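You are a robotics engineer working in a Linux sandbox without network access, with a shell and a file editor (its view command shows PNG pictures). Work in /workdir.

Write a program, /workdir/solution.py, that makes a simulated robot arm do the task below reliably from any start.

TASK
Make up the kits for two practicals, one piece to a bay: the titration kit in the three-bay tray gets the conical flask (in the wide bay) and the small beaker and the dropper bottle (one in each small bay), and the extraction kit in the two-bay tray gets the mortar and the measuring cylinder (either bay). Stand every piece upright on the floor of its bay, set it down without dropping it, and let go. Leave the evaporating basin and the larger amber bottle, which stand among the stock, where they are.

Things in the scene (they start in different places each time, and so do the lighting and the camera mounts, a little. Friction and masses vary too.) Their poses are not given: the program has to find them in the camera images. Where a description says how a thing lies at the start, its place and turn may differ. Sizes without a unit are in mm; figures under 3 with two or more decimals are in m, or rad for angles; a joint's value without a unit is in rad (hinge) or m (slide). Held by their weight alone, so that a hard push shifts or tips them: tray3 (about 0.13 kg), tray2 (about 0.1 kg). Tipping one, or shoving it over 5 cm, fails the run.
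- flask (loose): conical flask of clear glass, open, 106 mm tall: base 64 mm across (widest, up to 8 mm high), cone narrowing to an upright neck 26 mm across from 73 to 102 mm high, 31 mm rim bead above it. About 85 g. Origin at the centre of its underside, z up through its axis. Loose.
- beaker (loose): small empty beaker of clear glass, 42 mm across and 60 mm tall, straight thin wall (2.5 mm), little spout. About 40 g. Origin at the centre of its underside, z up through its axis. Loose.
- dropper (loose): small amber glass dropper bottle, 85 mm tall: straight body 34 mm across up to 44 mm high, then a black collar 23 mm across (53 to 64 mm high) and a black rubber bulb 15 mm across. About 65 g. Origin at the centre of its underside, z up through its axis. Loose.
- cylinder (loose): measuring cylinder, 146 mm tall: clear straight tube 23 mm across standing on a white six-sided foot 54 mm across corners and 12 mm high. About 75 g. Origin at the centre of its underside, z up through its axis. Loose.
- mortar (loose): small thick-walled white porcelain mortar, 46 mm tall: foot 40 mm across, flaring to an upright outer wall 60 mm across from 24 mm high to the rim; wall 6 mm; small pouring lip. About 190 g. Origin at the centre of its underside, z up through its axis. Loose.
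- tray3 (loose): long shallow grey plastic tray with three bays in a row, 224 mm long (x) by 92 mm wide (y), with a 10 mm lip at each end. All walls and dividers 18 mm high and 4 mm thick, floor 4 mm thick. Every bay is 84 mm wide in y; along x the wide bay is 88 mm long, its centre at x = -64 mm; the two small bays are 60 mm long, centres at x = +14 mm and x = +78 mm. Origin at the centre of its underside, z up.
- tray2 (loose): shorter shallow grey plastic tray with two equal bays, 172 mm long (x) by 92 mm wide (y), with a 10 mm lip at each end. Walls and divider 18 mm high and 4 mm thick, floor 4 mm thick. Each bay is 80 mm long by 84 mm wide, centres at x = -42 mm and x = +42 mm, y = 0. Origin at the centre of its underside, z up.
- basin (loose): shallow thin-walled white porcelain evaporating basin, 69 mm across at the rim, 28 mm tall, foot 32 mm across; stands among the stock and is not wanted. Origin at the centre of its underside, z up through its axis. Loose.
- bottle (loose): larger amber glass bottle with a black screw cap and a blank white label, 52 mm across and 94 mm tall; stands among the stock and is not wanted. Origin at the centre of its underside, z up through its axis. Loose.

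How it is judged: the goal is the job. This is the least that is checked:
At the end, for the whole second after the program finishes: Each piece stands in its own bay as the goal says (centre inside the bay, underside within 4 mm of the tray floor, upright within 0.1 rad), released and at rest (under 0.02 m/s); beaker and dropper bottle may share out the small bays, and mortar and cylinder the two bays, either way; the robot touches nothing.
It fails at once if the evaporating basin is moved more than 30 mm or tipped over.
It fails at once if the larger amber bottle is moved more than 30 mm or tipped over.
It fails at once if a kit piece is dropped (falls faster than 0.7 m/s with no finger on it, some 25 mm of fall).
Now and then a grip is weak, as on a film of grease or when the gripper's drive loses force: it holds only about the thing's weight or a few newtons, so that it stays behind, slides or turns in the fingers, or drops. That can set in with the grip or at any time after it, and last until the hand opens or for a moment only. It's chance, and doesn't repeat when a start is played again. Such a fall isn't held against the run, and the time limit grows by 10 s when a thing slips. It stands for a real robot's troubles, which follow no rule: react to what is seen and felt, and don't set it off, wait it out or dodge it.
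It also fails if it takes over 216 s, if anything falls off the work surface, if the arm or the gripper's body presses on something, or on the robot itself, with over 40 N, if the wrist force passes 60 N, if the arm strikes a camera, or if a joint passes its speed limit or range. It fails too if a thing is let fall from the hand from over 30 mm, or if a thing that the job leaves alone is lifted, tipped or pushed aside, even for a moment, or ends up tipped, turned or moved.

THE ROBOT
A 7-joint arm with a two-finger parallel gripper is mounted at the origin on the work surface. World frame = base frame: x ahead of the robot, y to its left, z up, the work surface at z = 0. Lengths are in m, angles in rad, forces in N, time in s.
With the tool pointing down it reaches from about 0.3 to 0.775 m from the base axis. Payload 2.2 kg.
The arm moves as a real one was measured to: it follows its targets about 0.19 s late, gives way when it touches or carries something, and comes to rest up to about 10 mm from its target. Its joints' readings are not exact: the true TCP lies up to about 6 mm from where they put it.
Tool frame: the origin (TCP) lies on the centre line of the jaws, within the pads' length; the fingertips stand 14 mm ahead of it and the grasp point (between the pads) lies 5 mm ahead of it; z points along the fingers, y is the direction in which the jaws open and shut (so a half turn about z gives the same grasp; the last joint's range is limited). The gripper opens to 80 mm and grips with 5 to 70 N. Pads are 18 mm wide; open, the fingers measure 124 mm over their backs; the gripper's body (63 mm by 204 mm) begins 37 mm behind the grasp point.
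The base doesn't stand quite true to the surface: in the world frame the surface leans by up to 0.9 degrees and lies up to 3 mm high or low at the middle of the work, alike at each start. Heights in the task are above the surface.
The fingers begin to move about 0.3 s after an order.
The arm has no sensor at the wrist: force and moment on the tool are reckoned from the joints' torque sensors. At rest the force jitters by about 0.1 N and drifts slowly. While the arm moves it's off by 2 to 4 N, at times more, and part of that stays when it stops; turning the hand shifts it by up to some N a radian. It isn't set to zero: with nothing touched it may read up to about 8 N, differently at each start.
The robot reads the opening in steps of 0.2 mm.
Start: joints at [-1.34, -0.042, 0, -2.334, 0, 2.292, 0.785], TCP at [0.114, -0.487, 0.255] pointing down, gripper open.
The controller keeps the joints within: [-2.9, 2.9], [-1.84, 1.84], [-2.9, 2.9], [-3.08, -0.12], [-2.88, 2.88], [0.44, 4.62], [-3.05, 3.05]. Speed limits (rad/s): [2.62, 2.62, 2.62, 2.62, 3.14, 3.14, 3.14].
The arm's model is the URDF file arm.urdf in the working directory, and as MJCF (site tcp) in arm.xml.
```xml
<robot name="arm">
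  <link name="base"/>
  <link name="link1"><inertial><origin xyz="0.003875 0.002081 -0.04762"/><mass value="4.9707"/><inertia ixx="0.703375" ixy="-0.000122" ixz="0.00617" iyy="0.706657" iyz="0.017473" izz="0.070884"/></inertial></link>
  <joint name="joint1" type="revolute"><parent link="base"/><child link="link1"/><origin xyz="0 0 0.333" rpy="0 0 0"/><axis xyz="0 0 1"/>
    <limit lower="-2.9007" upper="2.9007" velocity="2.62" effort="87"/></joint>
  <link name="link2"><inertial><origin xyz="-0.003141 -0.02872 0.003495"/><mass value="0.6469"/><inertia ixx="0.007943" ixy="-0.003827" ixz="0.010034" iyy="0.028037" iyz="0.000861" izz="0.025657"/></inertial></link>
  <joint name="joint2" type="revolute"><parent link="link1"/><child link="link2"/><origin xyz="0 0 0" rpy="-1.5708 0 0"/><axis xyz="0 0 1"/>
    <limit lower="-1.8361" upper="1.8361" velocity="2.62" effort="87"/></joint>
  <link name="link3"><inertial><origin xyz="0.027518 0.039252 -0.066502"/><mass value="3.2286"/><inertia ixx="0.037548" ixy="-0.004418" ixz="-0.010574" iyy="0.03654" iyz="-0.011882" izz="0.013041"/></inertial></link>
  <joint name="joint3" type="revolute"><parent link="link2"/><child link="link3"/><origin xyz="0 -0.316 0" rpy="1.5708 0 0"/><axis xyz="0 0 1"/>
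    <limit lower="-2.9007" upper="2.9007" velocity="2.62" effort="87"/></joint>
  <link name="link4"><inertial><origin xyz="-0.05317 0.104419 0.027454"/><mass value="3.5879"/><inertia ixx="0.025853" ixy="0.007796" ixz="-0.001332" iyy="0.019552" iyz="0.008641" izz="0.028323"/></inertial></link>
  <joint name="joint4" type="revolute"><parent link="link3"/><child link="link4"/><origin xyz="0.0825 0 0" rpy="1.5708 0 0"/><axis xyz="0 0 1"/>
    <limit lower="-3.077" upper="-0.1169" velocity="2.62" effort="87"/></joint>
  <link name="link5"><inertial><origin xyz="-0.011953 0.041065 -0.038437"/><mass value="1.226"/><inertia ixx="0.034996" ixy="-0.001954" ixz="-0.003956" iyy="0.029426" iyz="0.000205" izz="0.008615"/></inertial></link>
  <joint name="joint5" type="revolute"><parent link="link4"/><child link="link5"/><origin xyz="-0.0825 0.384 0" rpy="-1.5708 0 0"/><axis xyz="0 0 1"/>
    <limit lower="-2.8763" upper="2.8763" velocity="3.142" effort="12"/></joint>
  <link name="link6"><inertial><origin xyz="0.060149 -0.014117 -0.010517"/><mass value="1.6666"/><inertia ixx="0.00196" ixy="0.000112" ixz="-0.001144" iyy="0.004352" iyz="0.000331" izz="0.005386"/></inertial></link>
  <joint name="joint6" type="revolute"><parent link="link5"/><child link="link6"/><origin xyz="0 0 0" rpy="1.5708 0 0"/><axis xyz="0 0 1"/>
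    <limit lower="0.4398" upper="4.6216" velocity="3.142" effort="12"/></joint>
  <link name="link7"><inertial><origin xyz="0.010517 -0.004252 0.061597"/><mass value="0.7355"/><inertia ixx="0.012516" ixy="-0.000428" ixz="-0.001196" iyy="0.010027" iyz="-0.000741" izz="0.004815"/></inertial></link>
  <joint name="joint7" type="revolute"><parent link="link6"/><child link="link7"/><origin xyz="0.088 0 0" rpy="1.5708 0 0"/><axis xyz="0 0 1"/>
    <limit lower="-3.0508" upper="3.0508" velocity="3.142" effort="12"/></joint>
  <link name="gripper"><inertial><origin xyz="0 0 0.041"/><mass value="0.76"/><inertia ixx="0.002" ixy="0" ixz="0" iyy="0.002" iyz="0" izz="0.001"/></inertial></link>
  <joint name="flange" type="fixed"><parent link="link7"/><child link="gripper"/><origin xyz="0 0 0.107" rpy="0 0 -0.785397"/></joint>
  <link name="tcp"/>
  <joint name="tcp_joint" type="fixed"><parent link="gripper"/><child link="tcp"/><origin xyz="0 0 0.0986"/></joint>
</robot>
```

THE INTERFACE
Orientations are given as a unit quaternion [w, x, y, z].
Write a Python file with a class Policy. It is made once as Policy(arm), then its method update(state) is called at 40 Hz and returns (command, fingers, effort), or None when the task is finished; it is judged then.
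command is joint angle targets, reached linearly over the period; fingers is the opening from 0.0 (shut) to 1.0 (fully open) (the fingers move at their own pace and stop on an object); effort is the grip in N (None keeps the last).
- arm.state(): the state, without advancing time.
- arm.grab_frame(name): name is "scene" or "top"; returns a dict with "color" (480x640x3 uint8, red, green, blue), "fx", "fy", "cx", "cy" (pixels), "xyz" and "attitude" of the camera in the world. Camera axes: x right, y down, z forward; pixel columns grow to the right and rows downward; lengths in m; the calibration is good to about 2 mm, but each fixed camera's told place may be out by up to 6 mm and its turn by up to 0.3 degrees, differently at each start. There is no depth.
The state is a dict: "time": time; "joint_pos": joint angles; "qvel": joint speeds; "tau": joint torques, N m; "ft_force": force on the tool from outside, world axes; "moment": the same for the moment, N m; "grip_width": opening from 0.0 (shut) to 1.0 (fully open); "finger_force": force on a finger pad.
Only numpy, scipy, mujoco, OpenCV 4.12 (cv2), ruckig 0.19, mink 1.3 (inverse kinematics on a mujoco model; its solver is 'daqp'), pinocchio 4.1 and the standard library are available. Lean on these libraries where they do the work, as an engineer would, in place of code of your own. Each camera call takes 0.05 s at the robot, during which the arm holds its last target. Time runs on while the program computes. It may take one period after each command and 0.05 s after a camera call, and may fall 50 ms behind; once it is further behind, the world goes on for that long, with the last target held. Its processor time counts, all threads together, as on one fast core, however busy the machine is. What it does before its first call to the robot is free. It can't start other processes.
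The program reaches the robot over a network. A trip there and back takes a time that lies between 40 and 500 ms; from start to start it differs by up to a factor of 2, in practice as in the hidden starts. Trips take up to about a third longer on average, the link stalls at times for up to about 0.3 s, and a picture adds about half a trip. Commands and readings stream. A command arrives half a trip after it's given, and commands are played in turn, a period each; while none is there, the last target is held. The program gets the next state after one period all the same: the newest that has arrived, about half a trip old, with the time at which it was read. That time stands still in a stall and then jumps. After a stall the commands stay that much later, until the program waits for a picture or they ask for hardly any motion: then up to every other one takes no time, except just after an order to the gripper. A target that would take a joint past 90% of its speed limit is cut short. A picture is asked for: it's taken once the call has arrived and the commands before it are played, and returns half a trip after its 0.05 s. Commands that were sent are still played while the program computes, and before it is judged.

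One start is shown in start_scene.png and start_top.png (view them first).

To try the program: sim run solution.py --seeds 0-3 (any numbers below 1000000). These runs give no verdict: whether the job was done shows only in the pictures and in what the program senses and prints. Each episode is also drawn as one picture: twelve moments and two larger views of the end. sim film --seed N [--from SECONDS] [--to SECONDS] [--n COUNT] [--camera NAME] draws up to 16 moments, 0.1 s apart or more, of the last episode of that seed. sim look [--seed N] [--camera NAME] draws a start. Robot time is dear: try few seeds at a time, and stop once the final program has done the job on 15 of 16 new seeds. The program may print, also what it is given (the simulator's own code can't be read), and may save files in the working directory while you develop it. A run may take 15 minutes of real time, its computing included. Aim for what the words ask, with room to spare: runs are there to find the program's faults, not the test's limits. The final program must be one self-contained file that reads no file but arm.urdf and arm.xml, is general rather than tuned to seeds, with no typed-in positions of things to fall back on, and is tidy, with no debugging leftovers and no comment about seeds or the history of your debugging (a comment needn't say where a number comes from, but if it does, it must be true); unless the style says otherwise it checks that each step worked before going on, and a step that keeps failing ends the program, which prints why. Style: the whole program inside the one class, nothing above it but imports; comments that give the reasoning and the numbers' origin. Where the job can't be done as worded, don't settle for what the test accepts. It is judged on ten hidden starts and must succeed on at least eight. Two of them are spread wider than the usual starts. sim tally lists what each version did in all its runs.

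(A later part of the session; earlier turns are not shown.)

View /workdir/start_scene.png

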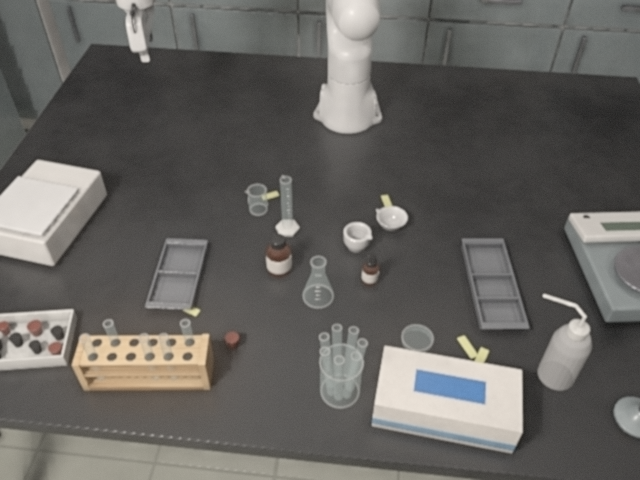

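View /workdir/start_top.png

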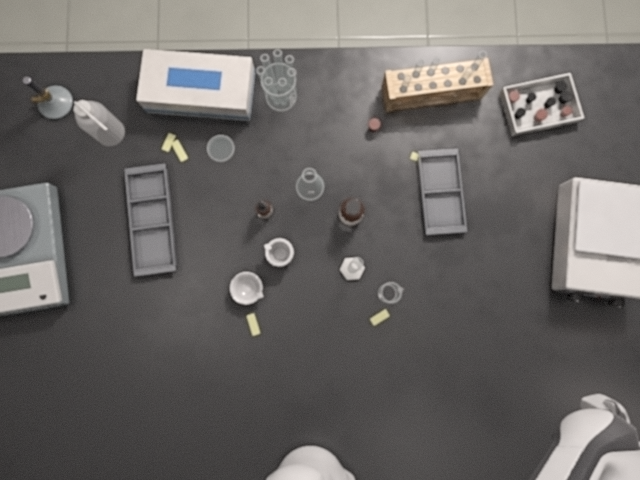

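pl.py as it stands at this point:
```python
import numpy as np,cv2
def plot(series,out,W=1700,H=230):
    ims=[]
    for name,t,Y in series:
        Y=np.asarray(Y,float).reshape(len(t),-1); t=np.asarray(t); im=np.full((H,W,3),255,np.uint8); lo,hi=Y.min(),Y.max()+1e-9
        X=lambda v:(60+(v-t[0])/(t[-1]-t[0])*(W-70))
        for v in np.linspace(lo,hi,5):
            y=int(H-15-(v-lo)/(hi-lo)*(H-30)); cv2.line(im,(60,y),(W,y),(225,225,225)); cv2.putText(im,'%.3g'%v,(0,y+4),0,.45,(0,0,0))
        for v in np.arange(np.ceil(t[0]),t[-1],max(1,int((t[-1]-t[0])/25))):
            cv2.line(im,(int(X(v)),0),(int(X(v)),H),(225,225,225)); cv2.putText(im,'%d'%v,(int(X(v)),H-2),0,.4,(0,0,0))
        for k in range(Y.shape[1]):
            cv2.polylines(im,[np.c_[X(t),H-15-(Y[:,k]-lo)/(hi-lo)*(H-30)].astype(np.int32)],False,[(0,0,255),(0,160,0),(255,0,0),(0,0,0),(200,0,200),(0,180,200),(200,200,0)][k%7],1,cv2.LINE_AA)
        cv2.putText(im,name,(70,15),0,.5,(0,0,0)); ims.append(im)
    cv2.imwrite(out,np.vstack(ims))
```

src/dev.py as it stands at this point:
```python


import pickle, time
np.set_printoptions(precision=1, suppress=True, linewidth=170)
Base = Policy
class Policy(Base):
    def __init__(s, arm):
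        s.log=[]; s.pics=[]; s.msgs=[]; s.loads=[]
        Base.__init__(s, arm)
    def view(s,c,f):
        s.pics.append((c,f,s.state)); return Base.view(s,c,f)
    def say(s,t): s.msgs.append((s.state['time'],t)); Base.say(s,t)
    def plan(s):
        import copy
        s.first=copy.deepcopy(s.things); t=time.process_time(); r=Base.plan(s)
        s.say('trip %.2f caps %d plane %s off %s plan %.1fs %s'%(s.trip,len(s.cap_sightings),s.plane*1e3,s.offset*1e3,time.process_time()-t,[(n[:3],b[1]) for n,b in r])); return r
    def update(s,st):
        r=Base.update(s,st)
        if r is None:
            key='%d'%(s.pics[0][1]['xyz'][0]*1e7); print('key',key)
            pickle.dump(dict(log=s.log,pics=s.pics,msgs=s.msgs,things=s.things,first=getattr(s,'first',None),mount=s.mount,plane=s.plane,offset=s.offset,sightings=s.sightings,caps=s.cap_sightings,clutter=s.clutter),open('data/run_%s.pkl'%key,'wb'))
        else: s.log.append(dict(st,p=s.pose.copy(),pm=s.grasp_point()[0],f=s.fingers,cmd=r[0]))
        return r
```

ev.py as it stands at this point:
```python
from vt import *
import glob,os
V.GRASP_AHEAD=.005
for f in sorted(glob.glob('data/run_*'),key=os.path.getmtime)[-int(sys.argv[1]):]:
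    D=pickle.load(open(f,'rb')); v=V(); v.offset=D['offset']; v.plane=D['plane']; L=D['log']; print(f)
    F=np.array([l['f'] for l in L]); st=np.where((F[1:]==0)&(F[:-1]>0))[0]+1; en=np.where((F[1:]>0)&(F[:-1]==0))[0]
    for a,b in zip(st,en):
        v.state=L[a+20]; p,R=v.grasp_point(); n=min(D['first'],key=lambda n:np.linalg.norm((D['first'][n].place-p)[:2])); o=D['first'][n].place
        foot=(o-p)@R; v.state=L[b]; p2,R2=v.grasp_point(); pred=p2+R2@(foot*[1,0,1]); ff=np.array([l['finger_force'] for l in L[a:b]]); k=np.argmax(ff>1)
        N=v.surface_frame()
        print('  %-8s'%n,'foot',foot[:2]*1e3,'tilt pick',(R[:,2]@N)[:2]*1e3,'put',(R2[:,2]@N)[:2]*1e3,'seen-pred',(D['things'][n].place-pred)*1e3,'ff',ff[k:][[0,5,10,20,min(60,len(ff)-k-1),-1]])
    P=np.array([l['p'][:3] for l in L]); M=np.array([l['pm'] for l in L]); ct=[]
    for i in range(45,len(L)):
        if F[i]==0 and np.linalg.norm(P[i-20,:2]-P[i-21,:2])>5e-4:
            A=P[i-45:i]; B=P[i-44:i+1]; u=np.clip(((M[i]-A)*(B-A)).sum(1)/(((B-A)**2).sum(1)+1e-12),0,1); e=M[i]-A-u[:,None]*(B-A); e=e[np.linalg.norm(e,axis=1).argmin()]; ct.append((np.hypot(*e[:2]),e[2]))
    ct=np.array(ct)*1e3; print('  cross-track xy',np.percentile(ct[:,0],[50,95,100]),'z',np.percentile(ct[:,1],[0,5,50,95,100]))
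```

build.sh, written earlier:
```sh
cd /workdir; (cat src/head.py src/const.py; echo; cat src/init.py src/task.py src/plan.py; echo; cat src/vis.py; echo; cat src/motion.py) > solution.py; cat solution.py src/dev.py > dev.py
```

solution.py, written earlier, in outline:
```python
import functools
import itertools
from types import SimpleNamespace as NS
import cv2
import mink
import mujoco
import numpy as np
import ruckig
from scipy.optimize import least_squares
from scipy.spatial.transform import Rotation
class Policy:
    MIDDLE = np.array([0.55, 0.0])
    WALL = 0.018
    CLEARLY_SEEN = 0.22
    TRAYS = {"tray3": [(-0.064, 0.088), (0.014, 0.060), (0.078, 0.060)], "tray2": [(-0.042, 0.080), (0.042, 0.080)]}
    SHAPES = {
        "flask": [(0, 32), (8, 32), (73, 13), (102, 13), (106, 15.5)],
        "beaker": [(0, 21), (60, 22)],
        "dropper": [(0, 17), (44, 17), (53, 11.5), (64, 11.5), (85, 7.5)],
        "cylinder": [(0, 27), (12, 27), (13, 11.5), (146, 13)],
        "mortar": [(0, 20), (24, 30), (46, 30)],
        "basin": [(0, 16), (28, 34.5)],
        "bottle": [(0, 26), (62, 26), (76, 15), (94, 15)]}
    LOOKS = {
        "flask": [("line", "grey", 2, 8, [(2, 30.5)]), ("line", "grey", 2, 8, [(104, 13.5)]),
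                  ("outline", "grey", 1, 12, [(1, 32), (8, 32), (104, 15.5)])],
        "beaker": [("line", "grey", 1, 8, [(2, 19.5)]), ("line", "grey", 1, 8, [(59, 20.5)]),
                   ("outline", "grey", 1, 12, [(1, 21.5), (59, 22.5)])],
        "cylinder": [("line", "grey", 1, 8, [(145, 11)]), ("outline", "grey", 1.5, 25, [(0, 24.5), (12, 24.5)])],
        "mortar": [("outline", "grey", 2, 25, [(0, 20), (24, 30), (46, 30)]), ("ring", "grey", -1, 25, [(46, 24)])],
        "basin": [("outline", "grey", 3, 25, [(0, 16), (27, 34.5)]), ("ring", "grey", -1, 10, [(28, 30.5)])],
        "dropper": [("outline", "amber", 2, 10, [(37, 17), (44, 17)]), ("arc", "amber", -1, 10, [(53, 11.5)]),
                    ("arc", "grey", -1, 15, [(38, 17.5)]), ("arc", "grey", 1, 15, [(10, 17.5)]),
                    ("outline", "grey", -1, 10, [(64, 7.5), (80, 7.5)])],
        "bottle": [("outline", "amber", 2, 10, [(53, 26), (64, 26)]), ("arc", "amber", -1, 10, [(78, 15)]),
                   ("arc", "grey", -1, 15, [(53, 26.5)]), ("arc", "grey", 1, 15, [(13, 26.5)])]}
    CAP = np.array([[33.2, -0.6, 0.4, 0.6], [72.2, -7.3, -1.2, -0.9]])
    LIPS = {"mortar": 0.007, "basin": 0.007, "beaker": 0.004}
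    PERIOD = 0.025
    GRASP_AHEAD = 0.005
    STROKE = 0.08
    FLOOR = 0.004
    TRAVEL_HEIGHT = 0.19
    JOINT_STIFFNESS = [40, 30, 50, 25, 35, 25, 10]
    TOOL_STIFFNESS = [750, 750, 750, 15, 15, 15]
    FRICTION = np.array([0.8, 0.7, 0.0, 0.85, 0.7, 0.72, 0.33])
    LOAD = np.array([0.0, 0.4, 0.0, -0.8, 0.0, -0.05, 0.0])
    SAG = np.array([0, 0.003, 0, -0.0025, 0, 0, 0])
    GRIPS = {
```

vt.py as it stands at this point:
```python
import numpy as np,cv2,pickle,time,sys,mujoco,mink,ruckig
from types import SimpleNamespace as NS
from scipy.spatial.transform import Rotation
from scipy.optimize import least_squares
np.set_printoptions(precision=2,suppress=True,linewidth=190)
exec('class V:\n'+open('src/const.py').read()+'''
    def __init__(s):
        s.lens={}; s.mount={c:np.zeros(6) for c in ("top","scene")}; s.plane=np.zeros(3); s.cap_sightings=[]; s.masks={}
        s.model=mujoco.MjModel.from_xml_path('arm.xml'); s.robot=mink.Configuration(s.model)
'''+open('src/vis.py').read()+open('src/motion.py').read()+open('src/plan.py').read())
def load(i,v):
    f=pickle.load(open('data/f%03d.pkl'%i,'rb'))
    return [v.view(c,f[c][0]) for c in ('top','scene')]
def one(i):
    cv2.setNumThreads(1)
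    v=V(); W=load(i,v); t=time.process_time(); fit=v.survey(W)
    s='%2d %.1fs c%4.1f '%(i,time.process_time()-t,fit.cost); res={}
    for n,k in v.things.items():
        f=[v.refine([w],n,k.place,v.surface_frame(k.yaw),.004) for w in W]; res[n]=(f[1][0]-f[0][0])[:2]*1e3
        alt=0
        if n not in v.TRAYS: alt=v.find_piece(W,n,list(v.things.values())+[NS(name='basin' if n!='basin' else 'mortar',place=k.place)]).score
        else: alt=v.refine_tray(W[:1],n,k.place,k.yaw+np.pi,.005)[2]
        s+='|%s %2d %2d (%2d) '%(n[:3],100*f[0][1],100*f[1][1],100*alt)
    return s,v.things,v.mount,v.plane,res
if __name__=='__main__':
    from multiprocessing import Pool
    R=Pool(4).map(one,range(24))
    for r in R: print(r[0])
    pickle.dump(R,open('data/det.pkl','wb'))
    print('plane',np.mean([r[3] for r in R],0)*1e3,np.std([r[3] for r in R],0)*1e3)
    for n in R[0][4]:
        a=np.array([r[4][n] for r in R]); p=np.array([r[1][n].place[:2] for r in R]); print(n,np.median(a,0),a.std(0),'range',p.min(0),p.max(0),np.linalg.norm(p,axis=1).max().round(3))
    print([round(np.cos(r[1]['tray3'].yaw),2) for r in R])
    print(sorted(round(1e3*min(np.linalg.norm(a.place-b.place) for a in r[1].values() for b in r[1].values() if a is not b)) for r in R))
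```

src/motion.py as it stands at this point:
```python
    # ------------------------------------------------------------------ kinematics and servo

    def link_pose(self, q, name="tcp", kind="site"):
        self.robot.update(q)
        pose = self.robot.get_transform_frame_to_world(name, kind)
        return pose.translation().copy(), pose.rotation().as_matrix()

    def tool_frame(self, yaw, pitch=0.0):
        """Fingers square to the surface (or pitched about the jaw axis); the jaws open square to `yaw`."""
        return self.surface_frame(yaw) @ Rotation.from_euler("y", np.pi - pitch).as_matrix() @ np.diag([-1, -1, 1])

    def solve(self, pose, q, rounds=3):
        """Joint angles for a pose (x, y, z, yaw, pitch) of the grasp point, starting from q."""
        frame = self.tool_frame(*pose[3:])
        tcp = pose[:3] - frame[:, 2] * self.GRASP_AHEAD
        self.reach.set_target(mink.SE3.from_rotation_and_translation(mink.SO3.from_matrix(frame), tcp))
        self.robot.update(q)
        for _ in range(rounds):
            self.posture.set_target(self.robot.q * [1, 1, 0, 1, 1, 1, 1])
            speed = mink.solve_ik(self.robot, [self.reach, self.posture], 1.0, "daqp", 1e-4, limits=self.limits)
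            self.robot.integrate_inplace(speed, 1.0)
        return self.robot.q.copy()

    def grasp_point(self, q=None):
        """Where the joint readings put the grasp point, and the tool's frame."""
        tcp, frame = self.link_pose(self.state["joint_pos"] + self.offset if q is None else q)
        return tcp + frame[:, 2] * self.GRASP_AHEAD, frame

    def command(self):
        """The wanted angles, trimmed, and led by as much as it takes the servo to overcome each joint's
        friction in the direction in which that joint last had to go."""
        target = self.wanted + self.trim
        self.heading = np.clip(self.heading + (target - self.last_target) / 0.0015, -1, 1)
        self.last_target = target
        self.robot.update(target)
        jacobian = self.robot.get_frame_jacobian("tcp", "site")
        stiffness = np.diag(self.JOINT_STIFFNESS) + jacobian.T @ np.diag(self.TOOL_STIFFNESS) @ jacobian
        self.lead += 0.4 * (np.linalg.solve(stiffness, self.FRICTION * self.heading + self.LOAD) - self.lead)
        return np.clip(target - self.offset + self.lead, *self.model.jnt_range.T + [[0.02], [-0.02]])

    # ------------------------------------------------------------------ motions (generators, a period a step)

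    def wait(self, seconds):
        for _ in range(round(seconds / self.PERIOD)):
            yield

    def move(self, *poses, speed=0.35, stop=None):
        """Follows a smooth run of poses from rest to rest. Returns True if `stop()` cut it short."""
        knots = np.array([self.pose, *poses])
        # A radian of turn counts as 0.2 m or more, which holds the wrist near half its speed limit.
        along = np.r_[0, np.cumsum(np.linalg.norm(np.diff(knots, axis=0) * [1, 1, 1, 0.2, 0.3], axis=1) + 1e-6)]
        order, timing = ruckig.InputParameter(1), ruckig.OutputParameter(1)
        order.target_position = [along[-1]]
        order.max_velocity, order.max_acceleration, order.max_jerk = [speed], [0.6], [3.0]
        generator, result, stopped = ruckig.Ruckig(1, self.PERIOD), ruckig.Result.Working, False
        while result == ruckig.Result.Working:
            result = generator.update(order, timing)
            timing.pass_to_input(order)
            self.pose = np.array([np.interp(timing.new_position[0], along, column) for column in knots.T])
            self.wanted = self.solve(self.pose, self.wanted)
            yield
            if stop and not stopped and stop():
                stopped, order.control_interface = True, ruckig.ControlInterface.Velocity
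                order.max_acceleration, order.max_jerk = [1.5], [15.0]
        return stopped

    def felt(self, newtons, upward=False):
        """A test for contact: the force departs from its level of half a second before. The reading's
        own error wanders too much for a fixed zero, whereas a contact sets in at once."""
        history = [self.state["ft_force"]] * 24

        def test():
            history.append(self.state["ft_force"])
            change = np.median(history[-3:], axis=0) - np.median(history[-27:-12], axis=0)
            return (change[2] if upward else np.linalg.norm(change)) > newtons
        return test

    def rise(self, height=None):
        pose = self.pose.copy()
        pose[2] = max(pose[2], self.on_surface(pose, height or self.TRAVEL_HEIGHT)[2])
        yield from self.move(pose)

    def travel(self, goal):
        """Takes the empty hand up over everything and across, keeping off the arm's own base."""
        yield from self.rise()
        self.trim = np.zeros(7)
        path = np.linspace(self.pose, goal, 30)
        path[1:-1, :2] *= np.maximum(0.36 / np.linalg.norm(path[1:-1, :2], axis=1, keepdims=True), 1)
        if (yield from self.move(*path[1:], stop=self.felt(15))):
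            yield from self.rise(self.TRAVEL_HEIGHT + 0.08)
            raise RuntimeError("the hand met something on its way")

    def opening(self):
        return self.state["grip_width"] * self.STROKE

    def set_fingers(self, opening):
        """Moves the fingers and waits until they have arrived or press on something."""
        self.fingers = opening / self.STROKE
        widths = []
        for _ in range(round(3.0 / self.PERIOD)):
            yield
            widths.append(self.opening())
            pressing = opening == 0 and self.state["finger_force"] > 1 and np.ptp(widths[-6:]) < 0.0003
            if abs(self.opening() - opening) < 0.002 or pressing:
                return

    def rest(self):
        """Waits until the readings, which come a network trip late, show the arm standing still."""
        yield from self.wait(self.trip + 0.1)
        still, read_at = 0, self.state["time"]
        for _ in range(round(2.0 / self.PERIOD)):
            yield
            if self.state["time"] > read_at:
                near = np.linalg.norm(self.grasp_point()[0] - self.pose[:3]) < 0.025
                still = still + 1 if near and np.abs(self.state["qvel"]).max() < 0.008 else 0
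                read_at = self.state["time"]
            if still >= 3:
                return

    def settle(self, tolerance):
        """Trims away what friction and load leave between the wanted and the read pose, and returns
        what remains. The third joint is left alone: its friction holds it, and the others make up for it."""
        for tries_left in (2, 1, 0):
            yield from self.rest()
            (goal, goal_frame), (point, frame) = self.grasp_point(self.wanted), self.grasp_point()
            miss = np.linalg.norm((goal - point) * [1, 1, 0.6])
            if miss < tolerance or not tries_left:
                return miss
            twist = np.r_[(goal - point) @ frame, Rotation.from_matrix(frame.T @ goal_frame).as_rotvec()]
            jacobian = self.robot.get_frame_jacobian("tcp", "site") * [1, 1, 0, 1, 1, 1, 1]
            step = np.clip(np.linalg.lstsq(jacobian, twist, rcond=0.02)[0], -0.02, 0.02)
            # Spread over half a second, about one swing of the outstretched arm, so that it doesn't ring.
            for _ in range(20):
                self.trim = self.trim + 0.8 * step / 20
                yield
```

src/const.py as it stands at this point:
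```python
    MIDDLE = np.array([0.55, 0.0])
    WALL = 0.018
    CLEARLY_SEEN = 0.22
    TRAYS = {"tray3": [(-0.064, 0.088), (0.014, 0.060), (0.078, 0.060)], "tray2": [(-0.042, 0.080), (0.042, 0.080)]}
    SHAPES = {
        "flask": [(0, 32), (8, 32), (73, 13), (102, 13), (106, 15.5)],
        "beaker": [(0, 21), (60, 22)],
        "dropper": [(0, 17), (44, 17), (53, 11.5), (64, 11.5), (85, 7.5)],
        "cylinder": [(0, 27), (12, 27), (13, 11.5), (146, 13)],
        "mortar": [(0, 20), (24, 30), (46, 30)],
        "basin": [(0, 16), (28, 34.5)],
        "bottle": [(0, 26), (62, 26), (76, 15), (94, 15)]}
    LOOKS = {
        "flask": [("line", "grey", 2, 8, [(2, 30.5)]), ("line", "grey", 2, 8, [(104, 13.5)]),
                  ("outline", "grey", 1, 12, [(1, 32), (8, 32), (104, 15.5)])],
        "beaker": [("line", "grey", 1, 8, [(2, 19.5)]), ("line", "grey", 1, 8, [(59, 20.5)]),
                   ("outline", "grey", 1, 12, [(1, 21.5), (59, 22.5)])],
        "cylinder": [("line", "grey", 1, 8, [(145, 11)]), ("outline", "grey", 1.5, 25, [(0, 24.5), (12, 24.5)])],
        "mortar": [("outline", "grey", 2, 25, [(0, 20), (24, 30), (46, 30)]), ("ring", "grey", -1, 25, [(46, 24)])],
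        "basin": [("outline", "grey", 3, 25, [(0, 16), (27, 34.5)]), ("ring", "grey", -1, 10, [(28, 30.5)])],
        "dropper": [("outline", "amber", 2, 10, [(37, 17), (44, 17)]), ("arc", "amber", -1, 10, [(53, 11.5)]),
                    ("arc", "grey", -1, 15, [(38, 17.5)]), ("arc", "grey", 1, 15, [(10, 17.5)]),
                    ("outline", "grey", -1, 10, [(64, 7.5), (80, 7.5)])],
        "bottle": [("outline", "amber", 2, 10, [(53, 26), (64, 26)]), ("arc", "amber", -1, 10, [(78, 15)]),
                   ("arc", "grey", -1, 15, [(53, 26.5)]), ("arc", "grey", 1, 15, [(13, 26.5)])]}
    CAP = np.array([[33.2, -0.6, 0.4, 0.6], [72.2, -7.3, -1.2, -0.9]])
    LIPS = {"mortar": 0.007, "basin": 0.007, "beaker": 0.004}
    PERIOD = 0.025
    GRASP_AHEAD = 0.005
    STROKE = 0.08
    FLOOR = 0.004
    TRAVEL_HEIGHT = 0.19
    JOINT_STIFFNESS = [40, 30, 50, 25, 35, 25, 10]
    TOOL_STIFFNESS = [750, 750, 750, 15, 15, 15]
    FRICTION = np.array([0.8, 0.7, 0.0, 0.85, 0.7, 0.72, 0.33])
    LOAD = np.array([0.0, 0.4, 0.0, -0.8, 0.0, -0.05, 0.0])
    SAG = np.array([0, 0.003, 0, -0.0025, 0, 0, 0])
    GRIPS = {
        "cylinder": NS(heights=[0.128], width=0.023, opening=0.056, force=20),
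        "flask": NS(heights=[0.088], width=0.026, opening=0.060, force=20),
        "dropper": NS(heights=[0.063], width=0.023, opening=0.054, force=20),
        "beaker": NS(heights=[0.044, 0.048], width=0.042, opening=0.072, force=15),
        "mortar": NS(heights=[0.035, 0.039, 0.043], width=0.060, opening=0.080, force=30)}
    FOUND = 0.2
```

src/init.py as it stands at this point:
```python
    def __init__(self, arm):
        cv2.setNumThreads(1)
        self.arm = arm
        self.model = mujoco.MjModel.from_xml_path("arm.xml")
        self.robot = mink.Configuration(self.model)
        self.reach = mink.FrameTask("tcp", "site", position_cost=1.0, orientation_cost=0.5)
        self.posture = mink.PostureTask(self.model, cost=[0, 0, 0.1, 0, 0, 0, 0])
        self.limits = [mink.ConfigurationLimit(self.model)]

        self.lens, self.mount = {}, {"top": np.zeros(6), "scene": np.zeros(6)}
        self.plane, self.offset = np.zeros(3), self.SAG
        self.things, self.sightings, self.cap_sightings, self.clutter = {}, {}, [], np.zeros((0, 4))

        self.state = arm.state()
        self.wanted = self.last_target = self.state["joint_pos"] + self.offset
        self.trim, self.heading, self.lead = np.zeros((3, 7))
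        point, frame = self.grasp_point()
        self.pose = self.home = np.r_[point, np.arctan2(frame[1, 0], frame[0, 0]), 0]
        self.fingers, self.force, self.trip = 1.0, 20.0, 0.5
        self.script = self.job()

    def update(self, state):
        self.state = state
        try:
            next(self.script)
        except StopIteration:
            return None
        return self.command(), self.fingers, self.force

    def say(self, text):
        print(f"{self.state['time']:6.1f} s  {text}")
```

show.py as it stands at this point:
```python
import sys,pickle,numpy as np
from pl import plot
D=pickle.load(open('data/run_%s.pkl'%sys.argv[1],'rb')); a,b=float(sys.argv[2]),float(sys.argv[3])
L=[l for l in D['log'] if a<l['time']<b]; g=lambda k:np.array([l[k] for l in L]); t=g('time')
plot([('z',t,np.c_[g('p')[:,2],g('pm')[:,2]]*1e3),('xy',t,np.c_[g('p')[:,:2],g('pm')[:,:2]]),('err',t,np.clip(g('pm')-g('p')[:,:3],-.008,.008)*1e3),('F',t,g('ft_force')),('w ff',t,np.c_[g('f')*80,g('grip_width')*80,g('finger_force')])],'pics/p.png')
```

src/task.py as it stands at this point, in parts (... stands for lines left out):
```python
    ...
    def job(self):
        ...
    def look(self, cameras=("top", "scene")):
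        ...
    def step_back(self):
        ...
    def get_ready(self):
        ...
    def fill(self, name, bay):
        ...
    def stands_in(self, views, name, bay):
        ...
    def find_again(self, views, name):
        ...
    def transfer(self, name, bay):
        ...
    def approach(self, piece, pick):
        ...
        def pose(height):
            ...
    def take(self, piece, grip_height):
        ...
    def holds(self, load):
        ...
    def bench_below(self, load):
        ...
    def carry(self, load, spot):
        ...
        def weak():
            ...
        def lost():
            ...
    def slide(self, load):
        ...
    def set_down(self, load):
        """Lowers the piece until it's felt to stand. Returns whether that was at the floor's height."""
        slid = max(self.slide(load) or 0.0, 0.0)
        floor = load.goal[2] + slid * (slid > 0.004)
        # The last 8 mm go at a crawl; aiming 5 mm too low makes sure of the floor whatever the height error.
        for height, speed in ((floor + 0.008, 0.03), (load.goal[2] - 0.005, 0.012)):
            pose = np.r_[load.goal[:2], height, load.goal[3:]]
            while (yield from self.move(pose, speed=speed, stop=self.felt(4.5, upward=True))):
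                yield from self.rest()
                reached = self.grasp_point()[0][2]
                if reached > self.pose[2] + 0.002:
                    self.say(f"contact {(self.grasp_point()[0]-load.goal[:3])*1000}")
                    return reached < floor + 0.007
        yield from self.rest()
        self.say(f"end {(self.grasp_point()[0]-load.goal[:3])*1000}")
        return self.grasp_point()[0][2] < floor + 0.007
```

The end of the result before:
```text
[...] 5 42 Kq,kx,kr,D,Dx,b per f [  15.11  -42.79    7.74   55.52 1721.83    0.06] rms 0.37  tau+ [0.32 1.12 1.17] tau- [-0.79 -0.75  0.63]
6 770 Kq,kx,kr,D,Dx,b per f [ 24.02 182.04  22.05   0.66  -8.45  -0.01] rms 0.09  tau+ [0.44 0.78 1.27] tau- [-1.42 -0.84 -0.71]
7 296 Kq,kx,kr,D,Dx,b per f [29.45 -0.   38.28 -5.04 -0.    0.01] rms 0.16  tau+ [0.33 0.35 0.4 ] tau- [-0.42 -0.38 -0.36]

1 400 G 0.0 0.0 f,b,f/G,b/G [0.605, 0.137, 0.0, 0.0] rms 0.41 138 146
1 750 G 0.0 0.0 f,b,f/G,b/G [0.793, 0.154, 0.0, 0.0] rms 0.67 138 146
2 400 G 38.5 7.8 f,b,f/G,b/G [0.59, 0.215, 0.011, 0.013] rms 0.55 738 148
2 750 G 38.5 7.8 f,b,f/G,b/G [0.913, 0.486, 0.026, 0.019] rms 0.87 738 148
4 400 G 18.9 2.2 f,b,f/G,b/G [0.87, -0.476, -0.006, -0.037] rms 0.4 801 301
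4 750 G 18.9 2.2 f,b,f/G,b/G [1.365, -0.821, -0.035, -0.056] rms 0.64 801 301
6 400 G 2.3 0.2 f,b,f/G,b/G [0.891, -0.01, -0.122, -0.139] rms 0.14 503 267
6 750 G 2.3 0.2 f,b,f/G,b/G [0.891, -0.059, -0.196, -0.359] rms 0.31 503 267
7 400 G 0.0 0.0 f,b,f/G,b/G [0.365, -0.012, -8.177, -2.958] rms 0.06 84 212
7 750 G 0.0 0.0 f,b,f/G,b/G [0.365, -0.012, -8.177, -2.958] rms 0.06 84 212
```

```bash
cd /workdir; cat > idn4.py <<'E'
import pickle,numpy as np,mujoco,glob
from multiprocessing import Pool
np.set_printoptions(precision=2,suppress=True,linewidth=170)
m=mujoco.MjModel.from_xml_path('arm.xml'); d=mujoco.MjData(m)
W=[]; h=.0125; N=200
for f in ['data/exp1.pkl']+glob.glob('data/exp2_*')[:1]+sorted(glob.glob('data/run_*')):
    D=pickle.load(open(f,'rb')); L=D['log'] if isinstance(D,dict) else D[0]
    if 'cmd' not in L[0]: continue
    g=lambda k:np.array([l[k] for l in L]); t=g('time'); q=g('joint_pos'); c=g('cmd'); v=g('qvel'); ff=g('finger_force'); z=g('pm')[:,2]-g('p')[:,2]
    a=40
    while a<len(t)-120:
        b=a+106
        if np.diff(t[a-20:b]).max()>.13 or np.abs(v[a:b]).max()<.02 or ff[a:b].max()>25 or ((ff[a:b]>0)&(z[a:b]>.003)&(abs(v[a:b]).max(1)<.05)).any() or (f.endswith('exp1.pkl') and t[b]>39) or abs(v[a]).max()>.1: a+=4; continue
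        tt,ix=np.unique(t[a:b],return_index=True); T=tt[0]+np.arange(N)*h; I=lambda Y:np.array([np.interp(T,tt,y) for y in Y[a:b][ix].T]).T
        Q,V=I(q),I(v); Js=[];Ms=[];G=[];C=[]
        for k in range(N):
            d.qpos[:]=Q[k]; d.qvel[:]=0; mujoco.mj_forward(m,d); G.append(d.qfrc_bias.copy()); d.qvel[:]=V[k]; mujoco.mj_forward(m,d); C.append(d.qfrc_bias-G[-1])
            j=np.zeros((6,7)); mujoco.mj_jacSite(m,d,j[:3],j[3:],0); M=np.zeros((7,7))
            for i in range(7): mujoco.mj_mulM(m,d,M[i],np.eye(7)[i])
            Js.append(j); Ms.append(M)
        Js=np.array(Js); t0=np.median(t[a:b]-np.arange(a,b)*.025)
        W.append(dict(T=T,Q=Q,V=V,Jv=Js[:,:3].transpose(0,2,1)@Js[:,:3],Jw=Js[:,3:].transpose(0,2,1)@Js[:,3:],J=Js[:,:3],M=np.array(Ms),G=np.array(G),C=np.array(C)+Js[:,2]*(.65*(ff[a:b].mean()>1)),ct=t0+np.arange(a-40,b+1)*.025,c=c[a-40:b+1])); a+=70
print(len(W)); S={k:np.array([w[k] for w in W]) for k in ('Q','V','Jv','Jw','M','G','C','J')}
names='Kq*7 kx kr D*7 dx dr f*7 b*7 fl gl'
x0=np.r_[40,30,50,25,35,25,10,400,15,4,6,5,5,3,2,1,37,2,.7,.7,.8,.85,.8,.8,.35,0,.2,0,-.4,0,0,0,0.001,0.]
def sim(arg):
    x,dl=arg; c=np.array([[np.interp(w['T']+h-e,w['ct'],y) for y in w['c'].T] for w,e in zip(W,dl)]).transpose(0,2,1)
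    K=np.diag(x[:7])+x[7]*S['Jv']+x[8]*S['Jw']; Dm=np.diag(x[9:16])+x[16]*S['Jv']+x[17]*S['Jw']; A=S['M']+h*Dm+h*h*K*.5; Ai=np.linalg.inv(A); F=h*np.maximum(x[18:25]+x[32]*abs(S['G']),0)
    q=S['Q'][:,0].copy(); v=S['V'][:,0].copy(); lam=np.zeros_like(q); out=[]
    for k in range(N):
        out.append(q); ai=Ai[:,k]
        v=(ai@((S['M'][:,k]@v[...,None])[...,0]+h*((K[:,k]@(c[:,k]-q)[...,None])[...,0]-S['C'][:,k]-x[25:32]-x[33]*S['G'][:,k])+lam)[...,None])[...,0]
        for it in range(3):
            for j in range(7):
                n=np.clip(lam[:,j]-v[:,j]/ai[:,j,j],-F[:,k,j],F[:,k,j]); v=v+ai[:,:,j]*(n-lam[:,j])[:,None]; lam[:,j]=n
        q=q+h*v
    e=np.stack(out,1)-S['Q']; e=np.concatenate([(S['J']@e[...,None])[...,0],e*.3],2)*1e3/(1+8*abs(S['V']).max(2,keepdims=True))
    return e[:,::4].reshape(len(W),-1)
P=Pool(4); grid=np.arange(.1,.7,.02); dl=grid[np.argmin([(r**2).sum(1) for r in P.map(sim,[(x0,np.full(len(W),g)) for g in grid])],0)]; x=x0.copy()
sc=np.abs(x0)*.5+.3; sc[32:]=.03
for it in range(14):
    R=P.map(sim,[(x,dl),(x,dl+.002)]+[(x+np.eye(34)[i]*sc[i]*.02,dl) for i in range(34)]); r=R[0]; u=(R[1]-r)/.002; J=np.stack([(a-r)/.02 for a in R[2:]],-1)
    rms=np.sqrt((r**2).mean(1)); w=1/(1+(rms/np.median(rms)/1.5)**2); uu=(u*u).sum(1)+1e2
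    Jp=J-u[...,None]*(np.einsum('wi,wik->wk',u,J)/uu[:,None])[:,None]; rp=r-u*((u*r).sum(1)/uu)[:,None]
    dx=np.linalg.lstsq(np.r_[(Jp*w[:,None,None]).reshape(-1,34),np.eye(34)*4,np.eye(34)*2],np.r_[-(rp*w[:,None]).ravel(),np.zeros(34),2*(x0-x)/sc])[0]
    dl=dl-np.clip(((r+J@dx)*u).sum(1)/uu,-.03,.03); x=x+dx*sc*.8; print(it,np.percentile(rms,[25,50,75]),x[7:9])
print('Kq',x[:7],'Kx',x[7:9],'D',x[9:16],'Dx',x[16:18],'\nf',x[18:25],'b',x[25:32],'load',x[32:]*100,np.percentile(dl,[10,50,90])); np.save('data/servo.npy',x)
E
time OMP_NUM_THREADS=1 OPENBLAS_NUM_THREADS=1 python idn4.py
```

```text
94
0 [0.49 0.64 0.82] [369.49  13.14]
1 [0.27 0.34 0.46] [361.04  12.44]
2 [0.23 0.3  0.4 ] [358.47  12.27]
3 [0.22 0.3  0.39] [358.44  11.95]
4 [0.22 0.29 0.39] [357.64  11.74]
5 [0.21 0.29 0.39] [358.17  11.59]
6 [0.21 0.28 0.39] [358.74  11.47]
7 [0.21 0.28 0.39] [359.22  11.37]
8 [0.21 0.28 0.39] [359.66  11.3 ]
9 [0.21 0.28 0.39] [359.99  11.25]
10 [0.21 0.27 0.39] [359.99  11.19]
11 [0.21 0.27 0.39] [359.9   11.12]
12 [0.21 0.27 0.39] [359.89  11.07]
13 [0.21 0.27 0.39] [359.88  11.03]
Kq [52.39 39.69 84.59 32.94 41.52 36.76  8.62] Kx [359.88  11.03] D [8.39 9.08 6.86 6.98 3.97 2.91 1.05] Dx [30.09  1.6 ] 
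f [1.06 0.64 0.95 0.59 1.05 1.05 0.28] b [ 0.07 -0.13 -0.17 -0.39  0.15  0.   -0.01] load [ 1.47 -0.95] [0.32 0.44 0.47]

real	0m22.076s
user	1m11.596s
sys	0m2.009s
```

```bash
cd /workdir; cp src/motion.py motion_old.py; cp src/const.py const_old.py; python - <<'E'
s=open('src/motion.py').read()
a=s.index("    def command("); b=s.index("    # ------------------------------------------------------------------ motions")
s=s[:a]+'''    def command(self):
        """The wanted angles, trimmed, and led by as much as the servo's spring must be stretched to
        supply the torque for inertia, damping and friction. That takes out most of the lag, and with it
        the straying from a path. Friction acts against the way each joint last had to go."""
        target = self.wanted + self.trim
        step, self.last_target = target - self.last_target, target
        self.heading = np.clip(self.heading + step / 0.001, -1, 1)
        acceleration = 0.5 * (step / self.PERIOD - self.velocity) / self.PERIOD
        self.velocity = self.velocity + acceleration * self.PERIOD
        self.robot.update(target)
        jacobian = self.robot.get_frame_jacobian("tcp", "site")
        stiffness, damping = (np.diag(joints) + jacobian.T @ np.diag(np.repeat(tool, 3)) @ jacobian
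                              for joints, tool in (self.STIFFNESS, self.DAMPING))
        borne = self.state["tau"]
        torque = (self.robot.get_inertia_matrix() @ acceleration + damping @ self.velocity + self.BIAS - 0.0095 * borne
                  + 0.95 * (self.FRICTION + 0.0147 * np.abs(borne)) * self.heading * [1, 1, 0, 1, 1, 1, 1])
        self.lead += 0.6 * (np.linalg.solve(stiffness, torque) - self.lead)
        return np.clip(target - self.offset + self.lead, *self.model.jnt_range.T + [[0.02], [-0.02]])

'''+s[b:]
s=s.replace("= [1.5], [15.0]","= [0.9], [6.0]").replace("self.trim = np.zeros(7)\n        path","path")
s=s.replace('''        path = np.linspace(self.pose, goal, 30)
        path[1:-1, :2] *= np.maximum(0.36 / np.linalg.norm(path[1:-1, :2], axis=1, keepdims=True), 1)
''','''        u = np.linspace(0, 1, 60)[:, None]
        path = (1 - u) * self.pose + u * goal
        nearest = np.linalg.norm(path[:, :2], axis=1).min()
        path[:, :2] *= 1 + 4 * u * (1 - u) * max(0.37 / nearest - 1, 0)
''')
s=s.replace("            self.wanted = self.solve(self.pose, self.wanted)\n","            self.wanted = self.solve(self.pose, self.wanted)\n            # A trim suits only the place where it was found, so it fades over some 0.1 m of level travel.\n            self.trim = self.trim * (1 - np.linalg.norm(self.pose[:2] - before[:2]) / 0.1)\n").replace("            self.pose = np.array([np.interp","            before = self.pose\n            self.pose = np.array([np.interp")
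open('src/motion.py','w').write(s)
s=open('src/const.py').read()
a=s.index("    JOINT_STIFFNESS"); b=s.index("    SAG")
s=s[:a]+'''    STIFFNESS = ([52, 40, 85, 33, 41, 37, 8.6], [360, 11])
    DAMPING = ([8.4, 9.1, 6.9, 7.0, 4.0, 2.9, 1.05], [30, 1.6])
    FRICTION = np.array([1.06, 0.64, 0.95, 0.59, 1.05, 1.05, 0.28])
    BIAS = np.array([0.07, -0.13, -0.17, -0.39, 0.15, 0.0, 0.0])
'''+s[b:]
open('src/const.py','w').write(s)
s=open('src/init.py').read()
s=s.replace("self.trim, self.heading, self.lead = np.zeros((3, 7))","self.trim, self.heading, self.velocity, self.lead = np.zeros((4, 7))")
open('src/init.py','w').write(s)
E
sh build.sh; cat > fake.py <<'E'
import numpy as np,mujoco,sys,time
from solution import Policy
from pl import plot
np.set_printoptions(precision=1,suppress=True,linewidth=170)
x=np.load('data/servo.npy'); m=mujoco.MjModel.from_xml_path('arm.xml'); d=mujoco.MjData(m)
class Arm:
    q=np.array([-1.34,-.042,0,-2.334,0,2.292,.785]); v=np.zeros(7); t=0; lam=np.zeros(7); G=np.zeros(7)
    def state(s): return dict(time=s.t,joint_pos=s.q,qvel=s.v,tau=s.G,ft_force=np.zeros(3))
    def step(s,c,h=.0125):
        d.qpos[:]=s.q; d.qvel[:]=0; mujoco.mj_forward(m,d); s.G=d.qfrc_bias.copy(); d.qvel[:]=s.v; mujoco.mj_forward(m,d); C=d.qfrc_bias-s.G
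        j=np.zeros((6,7)); mujoco.mj_jacSite(m,d,j[:3],j[3:],0); M=np.zeros((7,7))
        for i in range(7): mujoco.mj_mulM(m,d,M[i],np.eye(7)[i])
        Jv,Jw=j[:3].T@j[:3],j[3:].T@j[3:]; K=np.diag(x[:7])+x[7]*Jv+x[8]*Jw; D=np.diag(x[9:16])+x[16]*Jv+x[17]*Jw; ai=np.linalg.inv(M+h*D+h*h*K/2); F=h*(x[18:25]+x[32]*abs(s.G))
        v=ai@(M@s.v+h*(K@(c-s.q)-C-x[25:32]-x[33]*s.G)+s.lam)
        for _ in range(4):
            for k in range(7): n=np.clip(s.lam[k]-v[k]/ai[k,k],-F[k],F[k]); v=v+ai[:,k]*(n-s.lam[k]); s.lam[k]=n
        s.v=v; s.q=s.q+h*v; s.t+=h
class T(Policy):
    def job(s):
        s.trip=.35; r=np.random.default_rng(0)
        for k in range(5):
            p=np.r_[r.uniform(.4,.68),r.uniform(-.35,.35),.19,r.uniform(-1,1),0]; e=lambda:(s.grasp_point()[0]-s.pose[:3])*1e3
            yield from s.travel(p); yield from s.move(p-[0,0,.1,0,0],speed=.2); yield from s.rest(); a=e(); yield from s.settle(.001); b=e()
            yield from s.move(p-[0,0,.14,0,0],speed=.03); yield from s.rest(); print(a,b,e(),round(s.state['time'],1))
a=Arm(); P=T(a); C=[a.q]*8; S=[a.state()]*7; L=[]; t0=time.process_time()
while (r:=P.update(S[-7])) is not None:
    C.append(r[0]); a.step((C[-8]+C[-7])/2); a.step(C[-7]); S.append(a.state()); L.append((a.t,P.pose[:3],P.grasp_point(a.q+P.offset)[0],(C[-1]-C[-2])*40))
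t,p,pm,v=map(np.array,zip(*L)); plot([('p',t,p),('err',t[7:],(pm[7:]-p[:-7])*1e3),('cmd speed',t,v)],'pics/p.png')
E
python fake.py
```

View /workdir/pics/p.png

```text
[ 1.9  1.3 -2.2] [-0.9 -0.4  0.5] [-0.4 -0.4 -0.3] 8.6
[ 0.1  2.6 -2.8] [-0.5 -0.3  0.6] [-0.2 -0.2 -0.3] 18.3
[ 1.6 -0.6 -2.1] [-1.2  1.5  0.5] [-0.8  1.6 -0.3] 27.2
[ 0.9  1.4 -1.6] [-0.5 -1.5  0.4] [-0.  -1.3 -0.3] 36.1
[ 0.5 -2.1 -1.6] [-0.4  1.3  0.4] [ 0.1  1.  -0.2] 46.2
```

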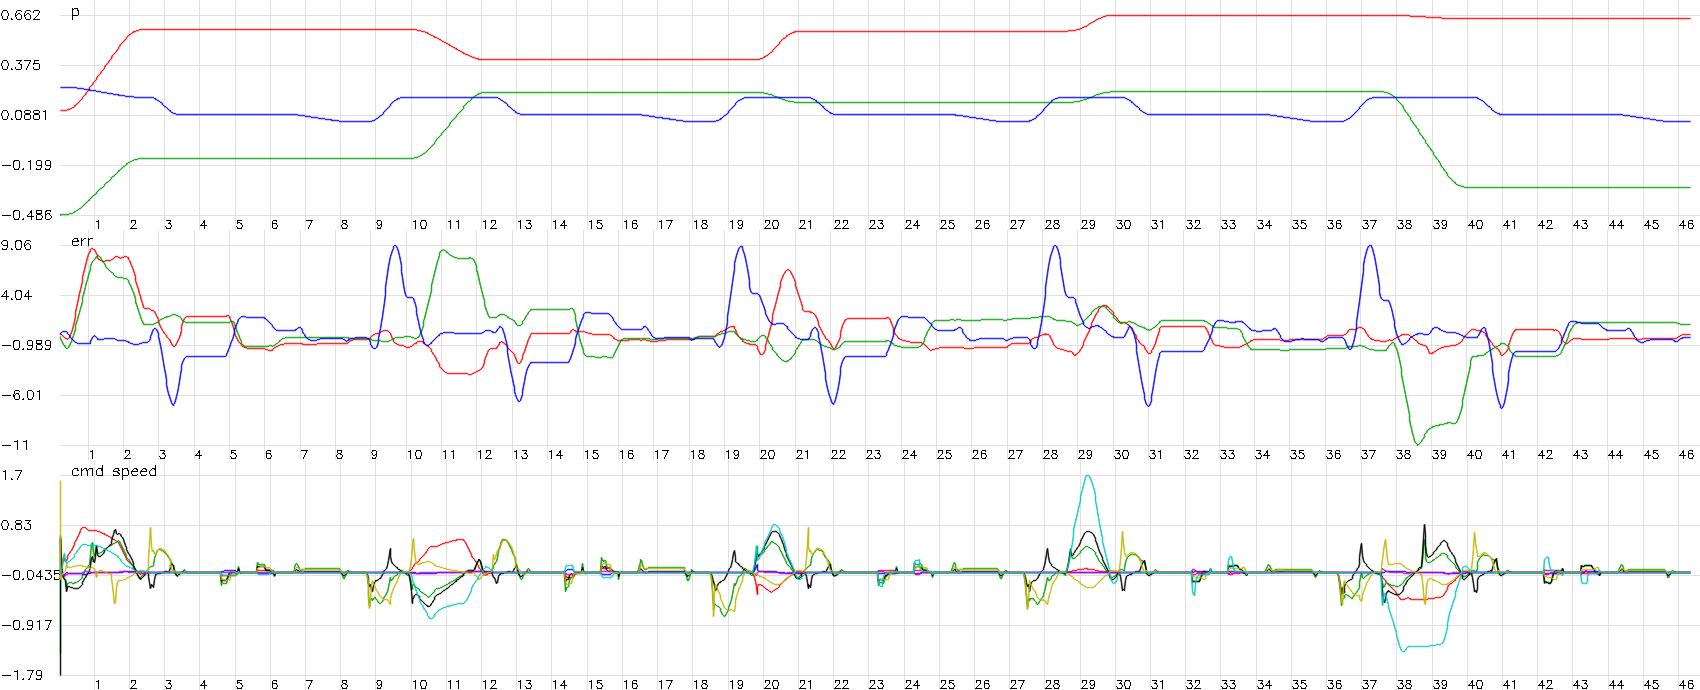

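```bash
cd /workdir; python - <<'E'
s=open('src/motion.py').read()
a=s.index("        target = self.wanted + self.trim"); b=s.index("        self.robot.update(target)")
s=s[:a]+'''        # Lightly smoothed and one period back, so that central differences give speed and acceleration.
        before, target = self.recent
        after = target + 0.4 * (self.wanted + self.trim - target)
        self.recent = target, after
        velocity = (after - before) / (2 * self.PERIOD)
        acceleration = (after - 2 * target + before) / self.PERIOD ** 2
        self.heading = np.clip(self.heading + (after - target) / 0.001, -1, 1)
'''+s[b:]
s=s.replace("damping @ self.velocity","damping @ velocity").replace('''        self.lead += 0.6 * (np.linalg.solve(stiffness, torque) - self.lead)
        return np.clip(target - self.offset + self.lead,''','''        self.sent = self.sent + 0.6 * (target - self.offset + np.linalg.solve(stiffness, torque) - self.sent)
        return np.clip(self.sent,''')
a=s.index("            # Spread over half")
s=s[:a]+'''            # A joint that has to go back needs only its friction lead reversed; one that fell short needs
            # a trim. Both are spread over 0.4 s, about one swing of the arm, so that it doesn't ring.
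            back = (step * self.heading < 0.5 * np.abs(step)) & (np.abs(step) > 0.0007)
            turn, trim = back * (np.sign(step) - self.heading), ~back * (step * self.heading > 0) * step
            for _ in range(16):
                self.heading, self.trim = self.heading + turn / 16, self.trim + trim / 16
                yield
'''
open('src/motion.py','w').write(s)
s=open('src/init.py').read()
s=s.replace("self.trim, self.heading, self.velocity, self.lead = np.zeros((4, 7))","self.recent, self.sent = (self.wanted, self.wanted), self.state[\"joint_pos\"]\n        self.trim, self.heading = np.zeros((2, 7))").replace("self.wanted = self.last_target =","self.wanted =")
open('src/init.py','w').write(s)
E
sh build.sh; sed -i 's/range(5)/range(8)/; s/(pm\[7:\]-p\[:-7\])\*1e3),/(pm[9:]-p[:-9])*1e3),/; s/t\[7:\]/t[9:]/' fake.py; python fake.py
```

```text
[-0.3  0.1  0.2] [-0.2  0.1  0.2] [-0.3  0.1  0.3] 6.5
[-0.2 -0.1  0.2] [-0.2 -0.1  0.2] [-0.2 -0.1  0.2] 14.2
[-0.3 -0.1  0.2] [-0.2 -0.   0.2] [-0.3 -0.   0.3] 21.1
[-0.3 -0.2  0.1] [-0.2 -0.2  0.2] [-0.3 -0.2  0.2] 27.9
[-0.3  0.1  0.1] [-0.2  0.1  0.2] [-0.3  0.1  0.2] 35.9
[-0.2 -0.1  0.2] [-0.2 -0.1  0.2] [-0.2 -0.1  0.3] 43.8
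[-0.3  0.1  0.2] [-0.2  0.1  0.2] [-0.2  0.1  0.2] 51.1
[-0.2 -0.1  0.2] [-0.2 -0.1  0.2] [-0.2 -0.1  0.2] 58.1
```

```bash
cd /workdir; sed -i 's/load.goal\[2\] - 0.005/load.goal[2] - 0.006/; s/aiming 5 mm/aiming 6 mm/' src/task.py; sh build.sh; sim run dev.py --seeds 8-11 | grep -v drawn >o1; grep -v "route\|in hand" o1;  python ev.py 4 | grep "run\|cross"
```

```text
seed 8: ran (115.99 s, 2.73 s of it while the program computed)
  peaks (forces smoothed over 0.04 s; joint_speed as a share of its limit): {'wrist_N': 4.6, 'joint_speed': 0.35}
  printed:
      13.7 s  trip 0.43 caps 6 plane [ 0.7  6.3 -5.6] off [-0.4  3.2 -0.2 -2.5  0.  -0.2  0. ] plan 0.2s [('cyl', 1), ('fla', 0), ('dro', 1), ('mor', 0), ('bea', 2)]
      20.8 s  cylinder width 22.4 force 20.0 yaw 0.06 miss [-0.4  1.  -0. ]
      30.9 s  end [0.2 0.1 0.9]
      32.9 s  cylinder score 0.48 off [ 2.9 -0.8 -0. ]
      40.7 s  flask width 25.4 force 20.0 yaw -0.04 miss [-0.8  0.8 -0.3]
      50.8 s  end [-0.5  0.2  0.6]
      52.9 s  flask score 0.48 off [ 0.1 -2.7 -0. ]
      60.5 s  dropper width 22.0 force 20.0 yaw 0.13 miss [-1.2 -0.7  0.1]
      69.7 s  end [-0.7 -1.5 -4.6]
      71.8 s  dropper score 0.51 off [-0.5 -3.3 -0. ]
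      78.7 s  mortar width 58.8 force 29.6 yaw -0.04 miss [-0.7  0.2  0.3]
      88.2 s  end [-1.   1.2 -1.8]
      90.5 s  mortar score 0.36 off [-0.8 -0.7 -0. ]
      97.4 s  beaker width 41.8 force 15.0 yaw -0.42 miss [-0.4  0.6  0.3]
     106.5 s  end [-0.1 -1.  -1. ]
     108.8 s  beaker score 0.40 off [ 1.6 -3.3  0. ]
     113.0 s  cylinder score 0.53 off [-0.2 -0.9 -0. ]
     113.0 s  flask score 0.50 off [ 0.  -1.8  0. ]
     113.0 s  dropper score 0.52 off [-1.7 -3.3  0. ]
     113.0 s  mortar score 0.50 off [-3.  -0.7  0. ]
     113.0 s  beaker score 0.45 off [ 0.7 -3.3 -0. ]
     113.0 s  both kits are made up
    key 3602221
seed 9: ran (115.42 s, 2.81 s of it while the program computed)
  peaks (forces smoothed over 0.04 s; joint_speed as a share of its limit): {'wrist_N': 5.07, 'joint_speed': 0.4}
  printed:
      13.2 s  trip 0.33 caps 6 plane [ 0.3 -1.3 -2.2] off [ 0.5  2.8  0.7 -3.2 -0.2  0.1  0. ] plan 0.2s [('cyl', 1), ('fla', 0), ('dro', 2), ('mor', 0), ('bea', 1)]
      19.9 s  cylinder width 22.4 force 19.9 yaw 0.10 miss [-0.6  1.4 -0.2]
      28.6 s  end [0.4 0.8 1.5]
      30.5 s  cylinder score 0.65 off [ 1.7 -2.3  0. ]
      36.8 s  flask width 25.4 force 20.0 yaw -0.08 miss [-0.1  2.2 -0.2]
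      48.6 s  end [ 0.7  0.  -2.1]
      50.7 s  flask score 0.45 off [ 3.6 -0.7  0. ]
      57.2 s  dropper width 22.0 force 20.0 yaw 0.57 miss [-0.3  0.1  0. ]
      65.5 s  end [ 0.  -0.7 -1. ]
      67.6 s  dropper score 0.44 off [-0.1 -0.9 -0. ]
      74.2 s  mortar width 59.8 force 30.0 yaw 0.85 miss [-0.6 -0.1 -0. ]
      83.6 s  end [-0.3 -0.   0.9]
      85.6 s  mortar score 0.44 off [ 2.3 -1.9 -0. ]
      92.0 s  beaker width 41.1 force 15.0 yaw -0.08 miss [-0.1  0.7  0.2]
      95.1 s  end [ 0.1  0.6 -4.8]
      96.0 s  beaker: the grip went weak, so it was put down to be gripped anew
      98.0 s  beaker width 40.6 force 15.0 yaw -0.08 miss [1.9 0.1 0.4]
     106.3 s  end [-0.6 -1.2 -4.1]
     108.5 s  beaker score 0.27 off [ 1.5 -2.4  0. ]
     112.8 s  cylinder score 0.55 off [ 1.1 -2.3 -0. ]
     112.8 s  flask score 0.35 off [ 3.2 -0.5  0. ]
     112.8 s  dropper score 0.47 off [-0.1 -0.9 -0. ]
     112.8 s  mortar score 0.57 off [ 2.2 -1.6  0. ]
     112.8 s  beaker score 0.29 off [-0.2 -3.1  0. ]
     112.8 s  both kits are made up
    key 3401563
seed 10: ran (103.25 s, 3.01 s of it while the program computed)
  peaks (forces smoothed over 0.04 s; joint_speed as a share of its limit): {'wrist_N': 4.39, 'joint_speed': 0.4}
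  printed:
      13.2 s  trip 0.30 caps 6 plane [ 0.1  2.1 -2.8] off [-0.1  3.5  0.4 -3.2 -0.1 -0.1  0. ] plan 0.2s [('cyl', 1), ('fla', 0), ('dro', 1), ('mor', 0), ('bea', 2)]
      19.9 s  cylinder width 22.4 force 19.9 yaw 0.05 miss [-0.2  1.7  0. ]
      27.3 s  end [-0.2 -0.1 -0.9]
      29.1 s  cylinder score 0.60 off [0.7 2.6 0. ]
      35.3 s  flask width 25.4 force 20.0 yaw 0.06 miss [-0.6 -1.8 -0.1]
      44.4 s  end [ 0.1 -0.3  1.8]
      46.5 s  flask score 0.53 off [-1.5 -0.2 -0. ]
      53.4 s  dropper width 22.0 force 20.0 yaw 0.09 miss [-0.9  2.1  0.1]
      61.7 s  end [-0.5 -0.2  1.5]
      63.8 s  dropper score 0.49 off [-2.1 -0.  -0. ]
      71.3 s  mortar width 58.2 force 29.8 yaw 0.89 miss [0.1 0.1 0. ]
      79.0 s  end [-1.2 -0.1 -1.1]
      81.1 s  mortar score 0.44 off [0.5 1.1 0. ]
      88.0 s  beaker width 41.8 force 15.0 yaw -0.28 miss [-1.6 -0.4  0.1]
      95.1 s  end [-0.6 -0.3  0.7]
      97.2 s  beaker score 0.56 off [-1.2 -0.2 -0. ]
     100.5 s  cylinder score 0.58 off [1.6 2.2 0. ]
     100.5 s  flask score 0.32 off [-0.7  0.5  0. ]
     100.5 s  dropper score 0.49 off [-1.   0.8 -0. ]
     100.5 s  mortar score 0.54 off [ 2.7 -0.4 -0. ]
     100.5 s  beaker score 0.38 off [-0.7  0.5  0. ]
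     100.5 s  both kits are made up
    key 3666666
seed 11: ran (4.55 s, 2.38 s of it while the program computed)
  peaks (forces smoothed over 0.04 s; joint_speed as a share of its limit): {'wrist_N': 0.07, 'joint_speed': 0.0}
  printed:
       0.0 s  stopping: can't find the beaker
    key 3367486
4 run
data/run_3367486.pkl
Traceback (most recent call last):
  File "/workdir/ev.py", line 16, in <module>
    ct=np.array(ct)*1e3; print('  cross-track xy',np.percentile(ct[:,0],[50,95,100]),'z',np.percentile(ct[:,1],[0,5,50,95,100]))
                                                                ~~^^^^^
IndexError: too many indices for array: array is 1-dimensional, but 2 were indexed
```

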